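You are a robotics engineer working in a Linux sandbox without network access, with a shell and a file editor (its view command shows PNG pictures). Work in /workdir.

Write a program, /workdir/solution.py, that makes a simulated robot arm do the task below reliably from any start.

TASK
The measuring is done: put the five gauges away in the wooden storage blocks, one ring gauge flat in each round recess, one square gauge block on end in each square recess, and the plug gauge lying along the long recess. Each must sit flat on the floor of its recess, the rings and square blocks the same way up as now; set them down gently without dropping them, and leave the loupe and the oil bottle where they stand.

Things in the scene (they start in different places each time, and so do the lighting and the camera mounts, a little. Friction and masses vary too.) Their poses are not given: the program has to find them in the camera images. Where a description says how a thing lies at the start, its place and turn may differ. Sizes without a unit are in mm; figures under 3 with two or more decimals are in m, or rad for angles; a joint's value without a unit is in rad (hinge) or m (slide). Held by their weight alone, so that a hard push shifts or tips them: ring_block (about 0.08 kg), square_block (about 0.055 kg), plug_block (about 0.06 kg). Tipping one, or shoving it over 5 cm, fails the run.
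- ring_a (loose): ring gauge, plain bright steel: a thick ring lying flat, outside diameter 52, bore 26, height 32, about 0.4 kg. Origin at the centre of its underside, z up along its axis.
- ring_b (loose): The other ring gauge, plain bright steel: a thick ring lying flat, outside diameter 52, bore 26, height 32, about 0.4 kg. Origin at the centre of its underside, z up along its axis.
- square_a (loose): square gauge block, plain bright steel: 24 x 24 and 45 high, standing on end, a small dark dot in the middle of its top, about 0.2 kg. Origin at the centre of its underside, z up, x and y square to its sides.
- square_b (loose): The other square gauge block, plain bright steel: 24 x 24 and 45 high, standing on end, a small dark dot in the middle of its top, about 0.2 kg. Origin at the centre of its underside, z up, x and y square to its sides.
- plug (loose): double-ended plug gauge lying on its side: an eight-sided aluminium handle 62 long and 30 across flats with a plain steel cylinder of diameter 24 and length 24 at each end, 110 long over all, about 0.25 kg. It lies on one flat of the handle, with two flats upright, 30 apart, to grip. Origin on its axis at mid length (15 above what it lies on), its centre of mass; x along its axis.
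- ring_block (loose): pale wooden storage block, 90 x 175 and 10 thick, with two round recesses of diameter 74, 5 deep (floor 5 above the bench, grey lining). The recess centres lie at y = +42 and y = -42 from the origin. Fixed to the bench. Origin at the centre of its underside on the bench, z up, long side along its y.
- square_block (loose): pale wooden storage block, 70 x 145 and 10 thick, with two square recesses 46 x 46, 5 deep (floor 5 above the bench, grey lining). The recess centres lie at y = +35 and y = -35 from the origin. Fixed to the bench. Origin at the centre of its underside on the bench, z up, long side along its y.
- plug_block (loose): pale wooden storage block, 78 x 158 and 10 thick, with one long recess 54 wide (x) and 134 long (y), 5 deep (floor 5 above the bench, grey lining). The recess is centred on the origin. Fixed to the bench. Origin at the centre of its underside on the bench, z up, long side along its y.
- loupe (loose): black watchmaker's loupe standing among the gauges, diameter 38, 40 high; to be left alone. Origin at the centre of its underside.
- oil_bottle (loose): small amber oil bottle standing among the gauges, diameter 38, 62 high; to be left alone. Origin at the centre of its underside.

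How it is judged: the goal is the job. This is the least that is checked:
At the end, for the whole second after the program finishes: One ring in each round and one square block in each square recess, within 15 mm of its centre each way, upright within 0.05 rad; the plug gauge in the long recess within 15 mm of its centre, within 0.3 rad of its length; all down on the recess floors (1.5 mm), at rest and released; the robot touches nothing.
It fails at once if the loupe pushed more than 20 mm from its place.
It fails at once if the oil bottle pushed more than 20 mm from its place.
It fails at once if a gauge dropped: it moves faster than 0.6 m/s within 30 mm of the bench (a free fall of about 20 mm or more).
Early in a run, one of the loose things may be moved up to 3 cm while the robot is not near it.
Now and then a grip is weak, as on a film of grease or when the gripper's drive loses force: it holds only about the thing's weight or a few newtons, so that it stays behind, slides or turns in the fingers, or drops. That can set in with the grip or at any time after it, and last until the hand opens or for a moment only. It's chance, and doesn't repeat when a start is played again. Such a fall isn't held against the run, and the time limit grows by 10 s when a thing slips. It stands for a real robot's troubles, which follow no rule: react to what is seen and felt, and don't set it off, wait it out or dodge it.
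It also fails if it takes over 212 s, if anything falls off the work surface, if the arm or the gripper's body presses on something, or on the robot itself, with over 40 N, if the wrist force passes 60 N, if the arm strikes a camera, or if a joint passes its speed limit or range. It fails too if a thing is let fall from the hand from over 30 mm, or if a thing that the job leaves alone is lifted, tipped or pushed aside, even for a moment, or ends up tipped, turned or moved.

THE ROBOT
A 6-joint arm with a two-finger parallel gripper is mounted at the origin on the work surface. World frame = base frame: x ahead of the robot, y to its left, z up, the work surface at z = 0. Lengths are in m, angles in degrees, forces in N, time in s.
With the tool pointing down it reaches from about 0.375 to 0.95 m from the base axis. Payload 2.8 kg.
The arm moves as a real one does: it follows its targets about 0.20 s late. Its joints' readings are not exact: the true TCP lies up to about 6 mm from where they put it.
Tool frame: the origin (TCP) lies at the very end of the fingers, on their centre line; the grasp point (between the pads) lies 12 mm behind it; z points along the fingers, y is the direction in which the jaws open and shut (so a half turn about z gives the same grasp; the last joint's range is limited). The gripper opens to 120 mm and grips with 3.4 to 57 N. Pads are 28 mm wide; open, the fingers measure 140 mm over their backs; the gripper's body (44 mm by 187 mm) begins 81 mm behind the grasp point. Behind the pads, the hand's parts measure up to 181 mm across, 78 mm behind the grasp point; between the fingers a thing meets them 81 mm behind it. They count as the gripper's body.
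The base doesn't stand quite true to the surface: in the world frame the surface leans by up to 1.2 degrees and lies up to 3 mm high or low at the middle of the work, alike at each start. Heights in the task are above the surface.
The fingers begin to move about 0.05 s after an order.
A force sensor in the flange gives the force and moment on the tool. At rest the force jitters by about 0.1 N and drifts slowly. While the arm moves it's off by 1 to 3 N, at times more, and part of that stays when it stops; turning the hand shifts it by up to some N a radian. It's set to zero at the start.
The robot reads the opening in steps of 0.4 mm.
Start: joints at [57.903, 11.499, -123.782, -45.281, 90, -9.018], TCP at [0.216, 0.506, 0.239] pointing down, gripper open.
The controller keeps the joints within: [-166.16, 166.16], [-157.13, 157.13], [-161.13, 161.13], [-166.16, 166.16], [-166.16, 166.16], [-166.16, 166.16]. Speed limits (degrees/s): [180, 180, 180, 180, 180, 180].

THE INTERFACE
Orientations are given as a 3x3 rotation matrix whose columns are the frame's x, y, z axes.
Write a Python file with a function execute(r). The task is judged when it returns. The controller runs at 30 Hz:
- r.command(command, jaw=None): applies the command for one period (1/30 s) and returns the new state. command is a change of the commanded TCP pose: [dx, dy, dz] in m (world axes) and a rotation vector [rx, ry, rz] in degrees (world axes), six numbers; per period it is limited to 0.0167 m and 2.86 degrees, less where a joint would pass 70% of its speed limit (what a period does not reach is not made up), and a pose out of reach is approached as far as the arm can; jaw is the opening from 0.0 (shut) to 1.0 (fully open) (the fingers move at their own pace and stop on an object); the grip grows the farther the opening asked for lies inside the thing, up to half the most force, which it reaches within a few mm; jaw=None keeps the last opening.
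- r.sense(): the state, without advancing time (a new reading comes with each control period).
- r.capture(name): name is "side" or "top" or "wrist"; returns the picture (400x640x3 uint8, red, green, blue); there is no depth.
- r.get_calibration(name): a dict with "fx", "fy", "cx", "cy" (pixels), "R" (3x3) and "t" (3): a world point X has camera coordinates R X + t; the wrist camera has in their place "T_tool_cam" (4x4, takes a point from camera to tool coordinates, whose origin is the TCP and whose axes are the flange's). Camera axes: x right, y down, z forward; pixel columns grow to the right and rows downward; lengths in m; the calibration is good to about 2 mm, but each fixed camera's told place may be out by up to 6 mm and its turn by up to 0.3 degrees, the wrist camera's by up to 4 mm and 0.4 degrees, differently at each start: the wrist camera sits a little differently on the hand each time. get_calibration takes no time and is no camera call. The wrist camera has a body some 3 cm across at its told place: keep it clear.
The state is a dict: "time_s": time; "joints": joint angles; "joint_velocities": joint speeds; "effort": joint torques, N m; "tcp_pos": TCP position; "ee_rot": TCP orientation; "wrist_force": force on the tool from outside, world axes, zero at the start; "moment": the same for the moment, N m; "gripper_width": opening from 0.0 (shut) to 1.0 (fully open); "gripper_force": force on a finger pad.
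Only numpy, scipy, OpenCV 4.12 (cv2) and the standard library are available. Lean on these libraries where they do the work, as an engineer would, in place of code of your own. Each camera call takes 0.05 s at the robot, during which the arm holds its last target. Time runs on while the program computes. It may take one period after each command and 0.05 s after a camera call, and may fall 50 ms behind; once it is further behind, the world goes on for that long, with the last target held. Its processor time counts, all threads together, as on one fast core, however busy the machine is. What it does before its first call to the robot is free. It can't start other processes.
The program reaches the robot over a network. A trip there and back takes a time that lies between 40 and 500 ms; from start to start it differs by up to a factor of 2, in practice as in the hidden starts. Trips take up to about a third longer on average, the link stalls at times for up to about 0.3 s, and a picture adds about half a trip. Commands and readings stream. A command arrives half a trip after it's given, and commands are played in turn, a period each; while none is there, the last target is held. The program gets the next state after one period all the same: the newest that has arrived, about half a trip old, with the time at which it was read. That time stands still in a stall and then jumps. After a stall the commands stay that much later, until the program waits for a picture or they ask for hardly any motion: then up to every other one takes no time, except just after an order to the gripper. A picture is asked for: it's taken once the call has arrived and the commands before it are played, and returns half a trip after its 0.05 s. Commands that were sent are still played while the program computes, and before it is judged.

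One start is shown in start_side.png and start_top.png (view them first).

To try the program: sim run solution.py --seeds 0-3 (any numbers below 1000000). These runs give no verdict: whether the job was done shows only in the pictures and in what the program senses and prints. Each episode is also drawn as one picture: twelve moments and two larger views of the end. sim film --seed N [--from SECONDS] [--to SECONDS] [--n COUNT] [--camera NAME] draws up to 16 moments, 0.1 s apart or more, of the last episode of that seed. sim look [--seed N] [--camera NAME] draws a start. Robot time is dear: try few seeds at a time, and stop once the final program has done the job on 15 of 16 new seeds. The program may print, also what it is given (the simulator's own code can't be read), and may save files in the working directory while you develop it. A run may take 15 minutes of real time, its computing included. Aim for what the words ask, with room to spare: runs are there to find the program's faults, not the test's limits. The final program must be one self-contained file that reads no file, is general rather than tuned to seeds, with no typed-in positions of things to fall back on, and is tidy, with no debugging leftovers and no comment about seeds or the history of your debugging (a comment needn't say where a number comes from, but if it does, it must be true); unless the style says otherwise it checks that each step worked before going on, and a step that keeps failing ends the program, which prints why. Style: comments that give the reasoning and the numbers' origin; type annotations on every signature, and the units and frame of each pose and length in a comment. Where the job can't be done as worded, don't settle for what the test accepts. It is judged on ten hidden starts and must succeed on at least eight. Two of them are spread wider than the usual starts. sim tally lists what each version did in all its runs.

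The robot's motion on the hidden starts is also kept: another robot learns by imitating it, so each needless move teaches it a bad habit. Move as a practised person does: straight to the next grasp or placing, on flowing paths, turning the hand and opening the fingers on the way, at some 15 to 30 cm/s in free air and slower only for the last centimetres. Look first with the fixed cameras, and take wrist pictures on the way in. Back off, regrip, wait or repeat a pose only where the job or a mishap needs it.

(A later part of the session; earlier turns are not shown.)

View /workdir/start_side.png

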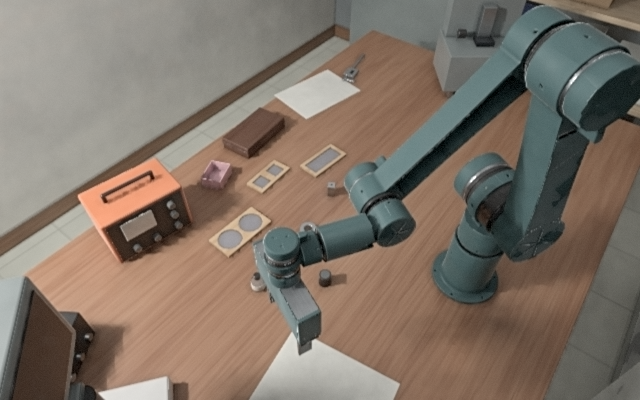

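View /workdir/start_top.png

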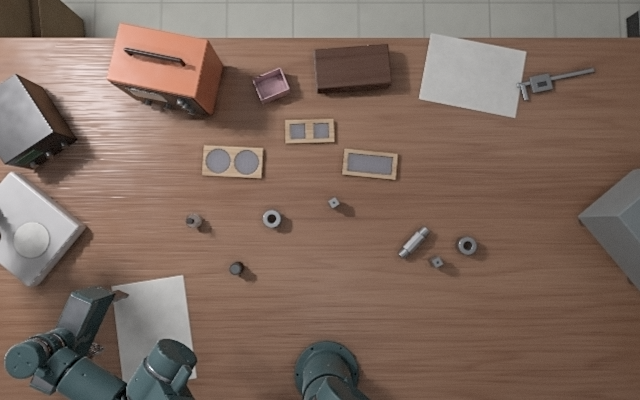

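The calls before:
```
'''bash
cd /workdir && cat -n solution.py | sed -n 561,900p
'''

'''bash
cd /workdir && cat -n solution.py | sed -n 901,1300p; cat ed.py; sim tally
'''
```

```text
   561	
   562	    def __init__(self) -> None:
   563	        # Weighted rows (1, x - 0.5, y | z). It starts level, give or take 5 mm and 0.7 degrees.
   564	        self.rows = np.c_[np.diag([1 / (5 * MM), 1 / 0.012, 1 / 0.012]), np.zeros(3)]
   565	        self.plane = np.zeros(3)
   566	
   567	    def add(self, point: Array, sigma: float) -> None:
   568	        """Take in a world point on the surface, its height good to `sigma` (m)."""
   569	        self.rows = np.vstack([self.rows, np.array([1, point[0] - 0.5, point[1], point[2]]) / sigma])
   570	        self.plane = np.linalg.lstsq(self.rows[:, :3], self.rows[:, 3], rcond=None)[0]
   571	
   572	    def z(self, xy: Array) -> Any:
   573	        """World height (m) of the surface under one world point or under rows of them."""
   574	        return self.plane[0] + self.plane[1] * (xy[..., 0] - 0.5) + self.plane[2] * xy[..., 1]
   575	
   576	
   577	MIN_SCORE = 0.55  # of View.search: things in full view score 0.7 to 2.5, bare wood and shadows under 0.4
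   578	
   579	
   580	def survey(view: View) -> list[Thing]:
   581	    """Everything in the job, from a top picture. The most distinctive kinds choose first."""
   582	    blobs, things = view.blobs(30 * MM), []
   583	    wanted = {**dict.fromkeys(HOME.values(), 1), RING: 2, PLUG: 1, SQUARE: 2, LOUPE: 1, BOTTLE: 1}
   584	
   585	    def free(pose: Array) -> bool:
   586	        """Whether no thing has been found at this world pose yet."""
   587	        return not any(thing.covers(pose, 10 * MM) for thing in things)
   588	
   589	    def take(kind: Kind, matches: list[tuple[Array, float]], least: float) -> None:
   590	        """Accept the best matches that score `least` or more, as many as are wanted."""
   591	        for pose, score in sorted(matches, key=lambda match: -match[1]):
   592	            # Clutter can outscore the faint bottle, so whatever else resembles it is avoided as well.
   593	            if ((wanted[kind] > 0 or kind is BOTTLE) and score > least and free(pose)
   594	                    and (kind is not SQUARE or view.shows_dot(pose))):
   595	                pose = view.fit(kind, pose, 0.1 * MM).pose
   596	                things.append(Thing(kind, pose, surveyed=pose[:2].copy()))
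   597	                wanted[kind] -= 1
   598	
   599	    def by_patch(kind: Kind) -> None:
   600	        """Try the grey patches of its size. In trials the bottle scored 0.7 or more, blocks and plug 1, the rest 1.3."""
   601	        least = MIN_SCORE if kind is BOTTLE else 0.9 if kind.seats or kind is PLUG else 1.25
   602	        take(kind, [view.search(kind, pose, 10 * MM, all_yaws(kind) if kind is SQUARE else pose[3:])
   603	                    for pose in candidates(kind, blobs) if free(pose)], least)
   604	
   605	    def by_grid(kind: Kind) -> None:
   606	        """If it touches paper or a neighbour its patch misleads: try all that is grey in front of the arm."""
   607	        if wanted[kind] > 0:
   608	            grid = np.array([(x, y, 0, 0) for x in np.arange(0.18, 0.85, 0.04) for y in np.arange(-0.72, 0.73, 0.04)
   609	                             if 0.33 < np.hypot(x, y) < 0.85])
   610	            grey = view.read(cv2.dilate(view.grey, np.ones((15, 15))), np.array([0, 0, 30 * MM, 0]), grid) > 0.5
   611	            take(kind, [view.search(kind, pose, 20 * MM, all_yaws(kind)) for pose in grid[grey] if free(pose)], MIN_SCORE)
   612	        if wanted[kind] > 0:
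   613	            raise Mishap(f"the top camera does not show every {kind.name}")
   614	
   615	    # The three small kinds resemble each other, so each takes its clear matches before any takes a weak one.
   616	    for group in [*([kind] for kind in (*HOME.values(), RING, PLUG)), [SQUARE, LOUPE, BOTTLE]]:
   617	        for method, kind in itertools.product((by_patch, by_grid), group):
   618	            method(kind)
   619	    return things
   620	
   621	
   622	# ---------------------------------------------------------------------------------------------
   623	# The job
   624	# ---------------------------------------------------------------------------------------------
   625	
   626	LOOK_HEIGHT = 100 * MM  # fingertips above the bench for a picture of a grasp; clears the 62 mm bottle
   627	CARRY_HEIGHT = 35 * MM  # underside above the bench where the way is free: low, in case it slips
   628	HEADROOM = 16 * MM      # over whatever is passed
   629	SEARCH_REACH = 45 * MM  # a thing may be moved 30 mm, and top camera and arm disagree by up to 15 mm
   630	GRASP_GAP = (6 * MM, 12 * MM)  # least and preferred play between a pad and the gauge on the way down
   631	RELEASE_GAP = 8 * MM    # the hand strays up to 5 mm sideways in a brisk lift
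   632	FIRM = 15.0             # N on a pad; a sound grip gives 28
   633	SQUEEZE = 14 * MM       # ordered inside the gauge: full grip, and fingers that close show a loss
   634	MAX_TRIES = 5           # for each gauge
   635	
   636	
   637	class Job:
   638	    """What is known of the scene, and the steps that put the gauges away."""
   639	
   640	    def __init__(self, robot: Any) -> None:
   641	        self.arm = Arm(robot)
   642	        self.bench = Bench()
   643	        for tries_left in (2, 1, 0):
   644	            try:
   645	                self.things = survey(self.arm.top_view())
   646	                break
   647	            except Mishap as why:
   648	                if not tries_left:
   649	                    raise GiveUp(why) from why
   650	        self.gauges = [t for t in self.things if t.kind in HOME]
   651	        self.blocks = {kind: next(t for t in self.things if t.kind is block) for kind, block in HOME.items()}
   652	        self.blocks[FALLEN] = self.blocks[SQUARE]
   653	        self.shifts: list[Array] = []   # world x, y: wrist camera less top camera, one for each thing
   654	        self.held: Thing | None = None
   655	        self.gripped_at = self.arm.hand  # hand pose of the latest grasp
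   656	
   657	    @property
   658	    def hang(self) -> float:
   659	        """Distance (m) from the fingertips down to the held gauge's underside; 0 with an empty hand."""
   660	        return 0.0 if self.held is None else self.gripped_at[2] - self.held.pose[2]
   661	
   662	    # ---- seeing
   663	
   664	    def locate(self, view: View, thing: Thing, reach: float, yaws: Array) -> Fit | None:
   665	        """Fit `thing` within `reach` (m) of where it should be; None if it does not show there."""
   666	        kind = thing.kind
   667	        taken = [t.discs(8 * MM) for t in self.things
   668	                 if t is not thing and t is not self.held and not t.kind.seats and not kind.seats]
   669	        pose, score = view.search(kind, thing.pose, reach, yaws, np.vstack([np.zeros((0, 3)), *taken]), not thing.rise)
   670	        if score < MIN_SCORE * (0.5 if thing.rise else 1):
   671	            return None
   672	        # Only a large outline in good view gives its own height; the rest stand on the bench as it is known.
   673	        fit = view.fit(kind, pose, 10 * MM) if kind.seats or kind in (PLUG, RING) else None
   674	        if fit is None or fit.z_sigma > 1.8 * MM or (fit.seen < 0.9 and not kind.seats):
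   675	            fit = view.fit(kind, pose, 2 * MM if thing.rise else 0.3 * MM)
   676	            fit.z_sigma = np.inf
   677	        fit.score = score
   678	        return fit if fit.support > 0.5 and fit.seen > (0.25 if kind.seats else 0.4) else None
   679	
   680	    def update(self, view: View, centre: Array, skip: Thing | None = None) -> None:
   681	        """Correct the bench, and the things but `skip` round the world point `centre`, from a wrist picture."""
   682	        for thing in self.things:  # blocks come first, and their heights help with the rest
   683	            kind = thing.kind
   684	            thing.fresh = False
   685	            if thing is skip or not thing.covers(centre, 0.22 if kind.seats else 0.11):
   686	                continue
   687	            fit = self.locate(view, thing, 14 * MM if thing.rise else SEARCH_REACH, near_yaws(kind, thing.pose[3]))
   688	            if fit is None:
   689	                thing.missed |= bool(view.read(view.clear, thing.pose, kind.edges).min() > 0.9)
   690	                continue
   691	            if thing.surveyed is not None:
   692	                self.shifts.append(fit.pose[:2] - thing.surveyed)
   693	            thing.pose, thing.surveyed, thing.fresh, thing.missed = fit.pose, None, True, False
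   694	            if not thing.rise and np.isfinite(fit.z_sigma):
   695	                self.bench.add(fit.pose, np.hypot(fit.z_sigma, 1 * MM))
   696	            for other in self.things:
   697	                other.pose[2] = self.bench.z(other.pose) + other.rise
   698	        # The top camera's error is much the same all over; a larger shift is a thing that was moved.
   699	        shifts = [shift for shift in self.shifts if np.linalg.norm(shift) < 18 * MM]
   700	        for thing in self.things:
   701	            if shifts and thing.surveyed is not None:
   702	                thing.pose[:2] = thing.surveyed + np.median(shifts, axis=0)
   703	
   704	    def seat_of(self, gauge: Thing) -> int | None:
   705	        """The recess that `gauge` lies wholly inside, if any. Each leaves about 11 mm of play."""
   706	        block = self.blocks[gauge.kind]
   707	        for seat in range(len(block.kind.seats)):
   708	            middle = block.seat_pose(seat)
   709	            offset = (gauge.pose - middle)[:3] @ turn(middle[3])
   710	            skew = abs(wrap(gauge.pose[3] - middle[3], gauge.kind.period)) if gauge.kind.period else 0.0
   711	            swing = np.sin(skew) * (gauge.kind.patch[0] / 2)
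   712	            distance = np.abs(offset[:2]).max() if gauge.kind.period else np.hypot(*offset[:2])
   713	            if distance + swing < 9 * MM:
   714	                return seat
   715	        return None
   716	
   717	    def find_again(self, gauge: Thing) -> None:
   718	        """Look for a gauge that fell or was set down doubtfully, from above its last known place."""
   719	        last, kinds = gauge.pose.copy(), [SQUARE, FALLEN] if gauge.kind in (SQUARE, FALLEN) else [gauge.kind]
   720	        for height, reach in ((LOOK_HEIGHT, 70 * MM), (2 * LOOK_HEIGHT, 180 * MM)):
   721	            self.travel(self.above(last, height, self.arm.hand[3]), FULL_OPEN)
   722	            view = self.arm.wrist_view()
   723	            self.update(view, last, skip=gauge)
   724	            # It may be on the bench or on a block: 5 or 10 mm up, or leaning between the two.
   725	            options = []
   726	            for kind, rise in itertools.product(kinds, (0.0, FLOOR)):
   727	                gauge.kind, gauge.rise, gauge.pose = kind, rise, np.r_[last[:2], self.bench.z(last) + rise, 0.0]
   728	                fit = self.locate(view, gauge, reach, all_yaws(kind))
   729	                if fit is None or bool(rise) != any(block.covers(fit.pose, 0.0) for block in self.blocks.values()):
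   730	                    continue
   731	                # It has to be grey too: the bar between the square recesses has a fallen square's outline.
   732	                if view.read(view.grey, fit.pose, kind.grey[kind.grey[:, 3] > 0]).mean() > 0.55:
   733	                    options.append((fit.support + fit.score, kind, rise, fit.pose))
   734	            if options:
   735	                _, gauge.kind, gauge.rise, gauge.pose = max(options, key=lambda option: option[0])
   736	                gauge.surveyed, gauge.fresh, gauge.missed = None, True, False
   737	                if gauge.rise:
   738	                    gauge.rise = float(np.clip(gauge.pose[2] - self.bench.z(gauge.pose), 3 * MM, 2 * FLOOR))
   739	                if gauge.kind is SQUARE and not view.shows_dot(gauge.pose):
   740	                    raise GiveUp("a square has landed upside down")
   741	                gauge.seat = None if gauge.kind is FALLEN else self.seat_of(gauge)
   742	                return
   743	        raise GiveUp(f"the {kinds[0].name} is not to be seen near where it was last")
   744	
   745	    # ---- planning
   746	
   747	    def hand_yaws(self, pose: Array, period: float) -> Array:
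   748	        """Hand yaws (rad) within the last joint's range that are square to a gauge at `pose`."""
   749	        step = period or np.radians(10)
   750	        heading = np.arctan2(pose[1], pose[0])
   751	        base = pose[3] if period else self.arm.hand[3]
   752	        yaws = heading + wrap(base - heading, step) + step * np.arange(-18, 19)
   753	        return yaws[np.abs(yaws - heading) <= MAX_TWIST]
   754	
   755	    def room(self, gauge: Thing, pose: Array, yaws: Array) -> dict[Thing, Array]:
   756	        """For each standing thing, its distance (m) from fingers shut on `gauge` at `pose`, by hand yaw."""
   757	        hands = np.c_[np.tile(pose[:3], (len(yaws), 1)), yaws]
   758	        return {t: gaps(hands, finger_half(gauge.kind.width), t) for t in self.things
   759	                if t is not gauge and not t.kind.seats}
   760	
   761	    def yaw_costs(self, gauge: Thing, pose: Array) -> tuple[Array, Array, Array]:
   762	        """Hand yaws for `gauge` at `pose`, the room (m) behind the fingers, and a cost in rad of turning.
   763	
   764	        Each mm of room under 22 counts as 0.15 rad. A slight pull to the arm's heading keeps the
   765	        last joint off its stops.
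   766	        """
   767	        yaws = self.hand_yaws(pose, gauge.kind.period)
   768	        room = np.min(list(self.room(gauge, pose, yaws).values()), axis=0)
   769	        return yaws, room, 0.3 * np.abs(yaws - np.arctan2(pose[1], pose[0])) + 0.15 * np.maximum(22 - room / MM, 0)
   770	
   771	    def placing_costs(self, gauge: Thing, home: Array) -> tuple[Array, Array]:
   772	        """Hand yaws and costs for the recess pose `home`. Turned along a block, the hand hides most of it."""
   773	        yaws, _, costs = self.yaw_costs(gauge, home)
   774	        return yaws, costs + 2.5 * np.cos(yaws - home[3]) ** 2
   775	
   776	    def grasp_yaw(self, gauge: Thing, home: Array) -> tuple[float, float]:
   777	        """The hand yaw (rad) that takes `gauge` on to the pose `home` with least turning, and its room (m)."""
   778	        yaws, room, costs = self.yaw_costs(gauge, gauge.pose)
   779	        later, later_costs = self.placing_costs(gauge, home)
   780	        best = np.argmin(costs + np.abs(yaws - self.arm.hand[3]) + (np.abs(yaws[:, None] - later) + later_costs).min(1))
   781	        return float(yaws[best]), float(room[best])
   782	
   783	    def next_move(self) -> tuple[Thing, int]:
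   784	        """The gauge and recess that begin the shortest round; hemmed-in ones wait."""
   785	        loose = [g for g in self.gauges if g.seat is None]
   786	        used = [(self.blocks[g.kind], g.seat) for g in self.gauges]
   787	        seats = {(block, seat): block.seat_pose(seat)[:2] for block in self.blocks.values()
   788	                 for seat in range(len(block.kind.seats)) if (block, seat) not in used}
   789	        rooms = {g: self.room(g, g.pose, self.hand_yaws(g.pose, g.kind.period)) for g in loose}
   790	
   791	        @functools.cache
   792	        def crowding(gauge: Thing, left: frozenset[Thing]) -> float:
   793	            """Cost, as m of travel, of too little room while the gauges `left` still lie about."""
   794	            room = np.min([r for t, r in rooms[gauge].items() if t in left or t not in loose], axis=0).max()
   795	            return 30 * max(18 * MM - room, 0)
   796	
   797	        @functools.cache
   798	        def best(at: tuple[float, ...], left: frozenset[Thing], free: frozenset[tuple[Thing, int]]) -> tuple:
   799	            """Length (m), first gauge and first recess of the best round from the world x, y `at`."""
   800	            rounds = [(np.linalg.norm(g.pose[:2] - at) + np.linalg.norm(g.pose[:2] - seats[s]) + crowding(g, left)
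   801	                       + best(tuple(seats[s]), left - {g}, free - {s})[0], g, s[1])
   802	                      for g in loose if g in left for s in seats if s in free and s[0] is self.blocks[g.kind]]
   803	            return min(rounds, key=lambda option: option[0], default=(0.0,))
   804	
   805	        return best(tuple(self.arm.hand[:2]), frozenset(loose), frozenset(seats))[1:]
   806	
   807	    # ---- moving
   808	
   809	    def above(self, xy: Array, height: float, yaw: float) -> Array:
   810	        """Hand pose `height` (m) above the bench at the world point `xy`, pointing down."""
   811	        return np.array([xy[0], xy[1], self.bench.z(xy) + height, yaw, 0.0])
   812	
   813	    def safe_z(self, hands: Array, opening: float) -> Array:
   814	        """Lowest world height (m) of the TCP at each hand pose that clears everything below it."""
   815	        half = finger_half(opening)
   816	        if self.held is not None:
   817	            half = (self.held.kind.patch[0] / 2 + 4 * MM, half[1])
   818	        lowest = np.full(len(hands), -np.inf)
   819	        for thing in self.things:
   820	            if thing is not self.held:
   821	                near = gaps(hands, half, thing) < (12 * MM if thing.fresh else SEARCH_REACH)
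   822	                lowest[near] = np.maximum(lowest[near], thing.pose[2] + thing.kind.height)
   823	        return lowest + HEADROOM + self.hang
   824	
   825	    def route(self, goal: Array, opening: float, leave_z: float = -np.inf) -> Array:
   826	        """Hand poses, one a period, to `goal`: rise, crossing and descent overlap as far as is safe.
   827	
   828	        `opening` (m) is the widest the fingers get; the hand rises to `leave_z` (world) before it crosses.
   829	        """
   830	        start = self.arm.hand
   831	        span = np.linalg.norm(goal[:2] - start[:2])
   832	        shares = max(ease(span), ease(np.linalg.norm(goal[3:] - start[3:]), TURN_SPEED, 4.0), key=len)
   833	        line_ = start + np.outer(shares, goal - start)
   834	        # Bow the line outwards where it would pass too near the base.
   835	        nearest = min(MIN_RADIUS, np.hypot(*start[:2]), np.hypot(*goal[:2])) - 2 * MM
   836	        outwards = np.outer(4 * shares * (1 - shares), line_[len(line_) // 2, :2])
   837	        while np.hypot(*line_[:, :2].T).min() < nearest:
   838	            line_[:, :2] += 0.01 * outwards
   839	        # The first and last 2 mm of the crossing (turns taken at a 40 mm lever) belong to lift and descent.
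   840	        gone = np.linalg.norm((line_ - start) * [1, 1, 0, 0.04, 0.04], axis=1)
   841	        to_go = np.linalg.norm((line_ - goal) * [1, 1, 0, 0.04, 0.04], axis=1)
   842	        floor = self.safe_z(line_, opening)
   843	        floor[gone < 20 * MM] = np.maximum(floor[gone < 20 * MM], leave_z)
   844	        floor[(gone < 2 * MM) | (to_go < 2 * MM)] = -np.inf
   845	        top = max(start[2], goal[2], floor.max() + 4 * MM)
   846	        up, down = ease(top - start[2]), ease(top - goal[2], 0.2, 0.45)
   847	
   848	        def lead(heights: Array, needed: Array) -> int:
   849	            """Periods by which a climb through `heights` must precede a crossing that needs `needed`."""
   850	            padded = np.r_[heights, np.full(len(needed), top)]
   851	            return next(n for n in range(len(heights) + 1) if np.all(padded[n:n + len(needed)] >= needed))
   852	
   853	        wait = lead(start[2] + (top - start[2]) * up, floor)
   854	        tail = lead(goal[2] + (top - goal[2]) * down, floor[::-1])
   855	        length = max(wait + len(shares) + tail, len(up) + len(down) - 1)
   856	        path = np.vstack([np.tile(start, (wait, 1)), line_, np.tile(goal, (length, 1))])[:length]
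   857	        path[:, 2] = start[2] + (top - start[2]) * delayed(up, 0, length) \
   858	            + (goal[2] - top) * delayed(down, length - len(down), length)
   859	        return path
   860	
   861	    def check_hold(self) -> None:
   862	        """Raise a Mishap if the held gauge is gone, or if the grip fails as it is being lifted."""
   863	        arm, gauge = self.arm, self.held
   864	        if gauge is None or arm.state["gripper_force"] > FIRM:
   865	            return
   866	        if arm.width < arm.opening + 4 * MM and arm.state["gripper_force"] < 2:
   867	            gauge.pose[:2] = arm.state["tcp_pos"][:2]
   868	            self.held, gauge.fresh = None, False
   869	            arm.brake()
   870	            raise Mishap(f"the {gauge.kind.name} slipped out of the fingers")
   871	        # Farther on, a weak grip is left to hold if it can: the recess is as near as any safe place.
   872	        if arm.width > gauge.kind.width - 3 * MM and np.linalg.norm(arm.hand - self.gripped_at) < 22 * MM:
   873	            arm.brake()
   874	            for hand in self.route(self.gripped_at, arm.width):
   875	                arm.step(hand)
   876	            arm.hold(4)
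   877	            self.release()
   878	            raise WeakGrip(f"the grip on the {gauge.kind.name} went weak")
   879	
   880	    def travel(self, goal: Array, opening: float | None = None, leave_z: float = -np.inf) -> None:
   881	        """Go to the hand pose `goal`, setting the fingers to `opening` (m) once they are up and clear."""
   882	        widest = self.arm.width if self.held is not None else max(self.arm.opening, opening or 0.0)
   883	        path = self.route(goal, widest, leave_z)
   884	        clear = np.append(path[:, 2] >= self.safe_z(path, widest), True)
   885	        when = min(np.argmax(clear) + 6, len(path) - 1)  # the arm gets there 6 periods after its target
   886	        for i, hand in enumerate(path):
   887	            self.arm.step(hand, opening if i == when else None)
   888	            self.check_hold()
   889	
   890	    # ---- the steps
   891	
   892	    def grip(self, gauge: Thing, goal: Array, opening: float) -> None:
   893	        """Go down to the hand pose `goal` with the fingers `opening` (m) apart, and close them on `gauge`."""
   894	        arm, kind = self.arm, gauge.kind
   895	        unloaded = arm.state["wrist_force"][2]
   896	        for i, hand in enumerate([*self.route(goal, opening), *[goal] * 3]):
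   897	            arm.step(hand, None if i else opening)
   898	            if arm.state["wrist_force"][2] - unloaded > 12:
   899	                raise Mishap(f"the fingers met something on the way down to the {kind.name}")
   900	        arm.hold(1, kind.width - SQUEEZE)
```

```text
   901	        for _ in range(45):  # 1.5 s covers the closing and the slowest link
   902	            arm.hold(1)
   903	            if arm.state["gripper_force"] > FIRM or arm.width < arm.opening + 2 * MM:
   904	                break
   905	        width, force = arm.width, arm.state["gripper_force"]
   906	        fits = -5 * MM < width - kind.width < 9 * MM  # a gauge that leans on a block reads wider
   907	        if force <= FIRM or not fits:
   908	            arm.hold(10, opening)
   909	            trouble = WeakGrip if fits else Mishap
   910	            raise trouble(f"no firm grip on the {kind.name}: {width / MM:.0f} mm at {force:.0f} N")
   911	        self.held, self.gripped_at = gauge, goal
   912	
   913	    def release(self) -> None:
   914	        """Open the fingers a little. They act 4 periods sooner than the arm, so the next move can follow."""
   915	        self.arm.hold(3, self.held.kind.width + 2 * RELEASE_GAP)
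   916	        self.held = None
   917	
   918	    def pick(self, gauge: Thing, home: Array, just_seen: bool) -> None:
   919	        """Go to `gauge`, look unless it was `just_seen` from close by, and grip it to suit the pose `home`."""
   920	        arm, kind = self.arm, gauge.kind
   921	        if not (just_seen and np.linalg.norm(arm.hand[:3] - gauge.pose[:3]) < 1.25 * LOOK_HEIGHT):
   922	            self.travel(self.above(gauge.pose, LOOK_HEIGHT, self.grasp_yaw(gauge, home)[0]), kind.width + 40 * MM)
   923	            self.update(arm.wrist_view(), gauge.pose)
   924	            if not gauge.fresh:
   925	                raise Mishap(f"the {kind.name} is not where it was")
   926	        yaw, room = self.grasp_yaw(gauge, home)
   927	        if room < GRASP_GAP[0] + 2 * MM:
   928	            raise GiveUp(f"there is no room for the fingers round the {kind.name}")
   929	        opening = kind.width + 2 * np.clip(room / 2, *GRASP_GAP)
   930	        goal = self.above(gauge.pose, gauge.rise + kind.grip_z, yaw)
   931	        if any(gaps(goal[None], finger_half(opening), block)[0] < 3 * MM for block in self.blocks.values()):
   932	            goal[2] = max(goal[2], self.bench.z(goal) + 14 * MM)  # over the 10 mm block beside it
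   933	        self.grip(gauge, goal, opening)
   934	
   935	    def carry(self, home: Array) -> None:
   936	        """Take the held gauge to just above the world pose `home`, turned to fit there."""
   937	        gauge = self.held
   938	        yaws, costs = self.placing_costs(gauge, home)
   939	        over = self.above(home, CARRY_HEIGHT + self.hang, yaws[np.argmin(costs + np.abs(yaws - self.arm.hand[3]))])
   940	        over[2] = max(over[2], self.safe_z(over[None], gauge.kind.width)[0])
   941	        # Straight up until the fingers are above its top: if it stays behind, they must not drag it.
   942	        self.travel(over, leave_z=gauge.pose[2] + gauge.kind.height + 2 * MM)
   943	
   944	    def in_hand(self, view: View, gauge: Thing) -> Array | None:
   945	        """World pose of the held gauge in a wrist picture, allowing for a slide of up to 14 mm."""
   946	        hand, kind = self.arm.hand, gauge.kind
   947	        yaws = hand[3:4] + (np.radians([-5, 0, 5]) if kind.period else 0)
   948	        gripped = hand[:4] - [0, 0, self.hang, 0]
   949	        fit = view.fit(kind, view.search(kind, gripped, 6 * MM, yaws, on_wood=False)[0], 0.3 * MM)
   950	        slid = max((view.fit(kind, view.search(kind, gripped - [0, 0, slide, 0], 14 * MM, yaws, on_wood=False)[0], 3 * MM)
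   951	                    for slide in (0, 7 * MM, 14 * MM)), key=lambda f: f.support)
   952	        # Mostly it sits as it was gripped, so another pose has to fit clearly better.
   953	        if slid.support > fit.support + 0.2:
   954	            fit = slid
   955	        return fit.pose if fit.support > 0.55 else None
   956	
   957	    def set_down(self, goal: Array, doubt: float, overrun: float) -> float | None:
   958	        """Lower the gauge to the hand pose `goal`, whose height may be `doubt` (m) too low, until it bears.
   959	
   960	        Returns how far above `goal` (m) it touched, or None if nothing was felt `overrun` (m) below it.
   961	        """
   962	        arm = self.arm
   963	        carried = arm.state["wrist_force"][2]
   964	        # The arm gives about 5 N/mm and its state is up to 0.7 s late, so it only creeps past the goal.
   965	        path = self.route(goal + [0, 0, doubt + 4 * MM, 0, 0], arm.width)
   966	        slow, creep = ease(doubt + 5 * MM, 15 * MM, 0.15), np.linspace(0, 1, int(overrun / (5 * MM) * RATE) + 2)
   967	        start = max(len(path) - 7, 0)
   968	        length = start + len(slow) + len(creep) + 15
   969	        path = np.vstack([path, np.tile(path[-1], (length, 1))])[:length]
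   970	        path[:, 2] -= (doubt + 5 * MM) * delayed(slow, start, length) \
   971	            + (overrun - 1 * MM) * delayed(creep, start + len(slow) - 2, length)
   972	        felt = 0
   973	        for hand in path:
   974	            arm.step(hand)
   975	            self.check_hold()
   976	            height = arm.state["tcp_pos"][2] - goal[2]
   977	            # Motion alone shifts the force by up to 3 N, so an early touch has to be firmer to count.
   978	            felt = felt + 1 if arm.state["wrist_force"][2] - carried > (3.5 if height < 4 * MM else 8) else 0
   979	            if felt == 2:
   980	                # Take the pressure off, or the fingers would jump down as they open.
   981	                for z in np.linspace(hand[2], max(hand[2], goal[2] + height), 5)[1:]:
   982	                    arm.step(np.r_[hand[:2], z, hand[3:]])
   983	                return float(height)
   984	        return None
   985	
   986	    def place(self, gauge: Thing, seat: int) -> bool:
   987	        """Carry the held gauge to its recess and leave it there. True if it landed where the floor is."""
   988	        arm, kind, block = self.arm, gauge.kind, self.blocks[gauge.kind]
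   989	        home = block.seat_pose(seat)
   990	        self.carry(home)
   991	        for tries_left in (1, 0):
   992	            view = arm.wrist_view()
   993	            self.check_hold()
   994	            seen = self.in_hand(view, gauge)
   995	            pose = arm.hand[:4] - [0, 0, self.hang, 0] if seen is None else seen
   996	            hull = box(*(np.array(kind.patch) / MM + 4), 0)[:, :3] if kind.period else circle(56, 0)[:, :3]
   997	            view.hide(to_world(pose, np.vstack([hull, hull + UP * kind.height])))
   998	            self.update(view, home, skip=gauge)
   999	            if block.fresh:
  1000	                break
  1001	            if not tries_left:
  1002	                raise GiveUp(f"the {block.kind.name} is not to be seen; the {kind.name} is still in the hand")
  1003	            self.travel(arm.hand + [0, 0, 50 * MM, 0, 0])
  1004	
  1005	        home = block.seat_pose(seat)
  1006	        twist = wrap(home[3] - pose[3], kind.period) if kind.period else 0.0
  1007	        goal = np.r_[home[:3] + turn(twist) @ (arm.hand[:3] - pose[:3]), arm.hand[3] + twist, 0.0]
  1008	        # The fingertips stay above the rim, so that they cannot catch the block as they open.
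  1009	        touched = self.set_down(goal, 0.0 if seen is not None else 15 * MM,
  1010	                                np.clip(goal[2] - home[2] - FLOOR - 1 * MM, 3 * MM, 8 * MM))
  1011	        self.release()
  1012	        gauge.pose, gauge.rise, gauge.fresh = home, FLOOR, True
  1013	        # The rim is 5 mm above the floor, so a touch nearer to the floor than to the rim is inside the recess.
  1014	        return seen is not None and touched is not None and touched < FLOOR / 2
  1015	
  1016	    def turning_place(self, gauge: Thing) -> Array:
  1017	        """World pose near a fallen square at which it can be stood up.
  1018	
  1019	        It must lie across the arm's heading, so that the lean comes from the fifth joint. Leaning 45
  1020	        degrees, camera and hand come down to 55 mm, up to 200 mm away along it and 100 mm to each side.
  1021	        """
  1022	        steps = np.arange(-0.4, 0.41, 0.02)
  1023	        xy = gauge.pose[:2] + np.array(sorted(itertools.product(steps, steps), key=np.linalg.norm))
  1024	        radius, heading = np.hypot(*xy.T), np.arctan2(xy[:, 1], xy[:, 0])
  1025	        spots = np.c_[xy, self.bench.z(xy), heading + np.pi / 2]
  1026	        # The bench is known to be free only among the things of the job.
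  1027	        headings = [np.arctan2(t.pose[1], t.pose[0]) for t in self.blocks.values()]
  1028	        free = (radius > 0.42) & (radius < 0.58) & (heading > min(headings) - 0.1) & (heading < max(headings) + 0.1)
  1029	        for thing in self.things:
  1030	            if thing is not gauge:
  1031	                tall = thing.rise + thing.kind.height > 48 * MM
  1032	                free &= gaps(spots, (0.2, 0.1) if tall else (0.06, 0.035), thing) > 15 * MM
  1033	        if not free.any():
  1034	            raise GiveUp("there is no room to stand the fallen square up")
  1035	        return spots[np.argmax(free)]
  1036	
  1037	    def top_end(self, gauge: Thing, yaw: float) -> int:
  1038	        """Look at the end of a fallen square that faces the heading `yaw` (rad): 1 if it has the dot, else -1."""
  1039	        ahead = turn(yaw)[:, 0]
  1040	        self.travel(self.above(gauge.pose + np.r_[60 * MM * ahead, 0], 70 * MM, yaw), FULL_OPEN)
  1041	        view = self.arm.wrist_view()
  1042	        self.update(view, gauge.pose)
  1043	        if not gauge.fresh:
  1044	            raise Mishap("the fallen square is not where it was put")
  1045	        face = np.r_[gauge.pose[:3], yaw + wrap(gauge.pose[3] - yaw, np.pi)]
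  1046	        y, z = np.meshgrid(np.arange(-8, 9), np.arange(6, 19))
  1047	        points = np.c_[np.full(y.size, 22.5), y.ravel(), z.ravel()] * MM
  1048	        light = view.read(view.light, face, points).reshape(y.shape)
  1049	        # The face mirrors the bench and its own shadow in upright streaks, which the ratio of ratios cancels.
  1050	        middle = light[:, 6:11].mean(1) / light[:, [0, 1, -2, -1]].mean(1)
  1051	        return 1 if middle.min() / middle[[0, -1]].mean() < 0.75 else -1  # measured: 0.5 with the dot, 0.97 without
  1052	
  1053	    def stand_up(self, gauge: Thing) -> None:
  1054	        """Stand a fallen square on its end: grip it leaning 45 degrees over its top, then lean the other way."""
  1055	        arm, spot = self.arm, self.turning_place(gauge)
  1056	        if np.linalg.norm(spot[:2] - gauge.pose[:2]) > 10 * MM or abs(wrap(spot[3] - gauge.pose[3], np.pi)) > 0.3:
  1057	            self.pick(gauge, spot, just_seen=True)
  1058	            self.carry(spot)
  1059	            self.set_down(self.above(spot, self.hang, arm.hand[3]), 4 * MM + gauge.rise, 4 * MM)
  1060	            self.release()
  1061	            gauge.pose, gauge.rise = spot, 0.0
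  1062	        yaws = self.hand_yaws(gauge.pose, np.pi)
  1063	        yaw = yaws[np.argmin(np.abs(yaws - arm.hand[3]))]
  1064	        lean = np.pi / 4 * self.top_end(gauge, yaw)
  1065	        # At 45 degrees a corner of the 28 mm pad hangs 10 mm below the TCP.
  1066	        goal = self.above(gauge.pose, 14 * MM, yaw + wrap(gauge.pose[3] - yaw, np.pi)) + [0, 0, 0, 0, lean]
  1067	        self.grip(gauge, goal, FALLEN.width + 2 * GRASP_GAP[1])
  1068	        upright = self.above(goal, SQUARE.height / 2, goal[3]) - [0, 0, 0, 0, lean]
  1069	        self.travel(upright + [0, 0, 20 * MM, 0, 0], leave_z=upright[2] + 15 * MM)
  1070	        self.set_down(upright, 4 * MM, 8 * MM)
  1071	        self.release()
  1072	        gauge.kind = SQUARE
  1073	
  1074	    def put_away(self, gauge: Thing, seat: int) -> None:
  1075	        """Store `gauge` in its block's recess `seat`, taking it up again after a mishap."""
  1076	        block = self.blocks[gauge.kind]
  1077	        for attempt in range(MAX_TRIES):
  1078	            try:
  1079	                just_seen = attempt > 0
  1080	                if gauge.kind is FALLEN:
  1081	                    self.stand_up(gauge)
  1082	                    just_seen = False
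  1083	                self.pick(gauge, block.seat_pose(seat), just_seen)
  1084	                if not self.place(gauge, seat):
  1085	                    raise Mishap(f"the {gauge.kind.name} did not land as expected")
  1086	                gauge.seat = seat
  1087	            except Mishap as why:
  1088	                print(f"{self.arm.state['time_s']:.1f} s: {why}")
  1089	                if not isinstance(why, WeakGrip) or gauge.kind is FALLEN:
  1090	                    self.find_again(gauge)
  1091	            if gauge.seat is not None:
  1092	                return
  1093	        raise GiveUp(f"a {gauge.kind.name} is still not stored after {MAX_TRIES} tries")
  1094	
  1095	    def run(self) -> None:
  1096	        """Put every gauge away, then check the result from above and put right what is wrong."""
  1097	        for _ in range(3):
  1098	            while any(gauge.seat is None for gauge in self.gauges):
  1099	                self.put_away(*self.next_move())
  1100	            self.travel(self.above(self.arm.hand, LOOK_HEIGHT, self.arm.hand[3]))
  1101	            self.update(self.arm.wrist_view(), self.arm.hand)
  1102	            for gauge in self.gauges:
  1103	                if gauge.missed:
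  1104	                    print(f"{self.arm.state['time_s']:.1f} s: a stored {gauge.kind.name} needs a closer look")
  1105	                    self.find_again(gauge)
  1106	            if all(gauge.seat is not None for gauge in self.gauges):
  1107	                return
  1108	        raise GiveUp("the gauges do not stay in their recesses")
  1109	
  1110	
  1111	def execute(r: Any) -> None:
  1112	    """Entry point: do the job with the robot `r`, or print why it cannot be finished."""
  1113	    try:
  1114	        Job(r).run()
  1115	        print("All five gauges are put away.")
  1116	    except GiveUp as why:
  1117	        print(f"Stopped: {why}.")
s=open('/workdir/solution.py').read()
def R(a,b):
    global s
    assert s.count(a)==1,(s.count(a),a); s=s.replace(a,b)
def B(a,b,new):
    global s
    i=s.index(a);j=s.index(b,i);s=s[:i]+new+s[j:]
def save(): open('/workdir/solution.py','w').write(s)
versions 1-1: 1 runs
version 2, probe.py: 1 runs, on seeds 0; peak wrist force 12 N, highest fall 0 mm, largest shift of a thing to be left alone 0 mm
version 3, probe.py: 8 runs, on seeds 0-7; peak wrist force 0 N, highest fall 0 mm, largest shift of a thing to be left alone 0 mm
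version 4, dev.py: 2 runs, on seeds 0-1; peak wrist force 7 N, highest fall 0 mm, largest shift of a thing to be left alone 0 mm
version 5, dev.py: 2 runs, on seeds 0-1; peak wrist force 11 N, highest fall 0 mm, largest shift of a thing to be left alone 0 mm
version 6, dev.py: 4 runs, on seeds 0-3; peak wrist force 12 N, highest fall 0 mm, largest shift of a thing to be left alone 0 mm
version 7, dev.py: 6 runs, on seeds 4-9; peak wrist force 14 N, highest fall 0 mm, largest shift of a thing to be left alone 0 mm
version 8, probe.py: 1 runs, on seeds 0; peak wrist force 36 N, highest fall 0 mm, largest shift of a thing to be left alone 0 mm
version 9, dev.py: 2 runs, on seeds 10-11; peak wrist force 22 N, highest fall 59 mm, largest shift of a thing to be left alone 0 mm
version 10, dev.py: 1 runs, on seeds 12; peak wrist force 27 N, highest fall 0 mm, largest shift of a thing to be left alone 0 mm
version 11, dev.py: 1 runs, on seeds 12; peak wrist force 29 N, highest fall 0 mm, largest shift of a thing to be left alone 0 mm
version 12, dev.py: 1 runs, on seeds 12; peak wrist force 29 N, highest fall 0 mm, largest shift of a thing to be left alone 0 mm
version 13, dev.py: 6 runs, on seeds 13,22,28,37-39; peak wrist force 20 N, highest fall 0 mm, largest shift of a thing to be left alone 0 mm
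The program as it stands hasn't run.
```

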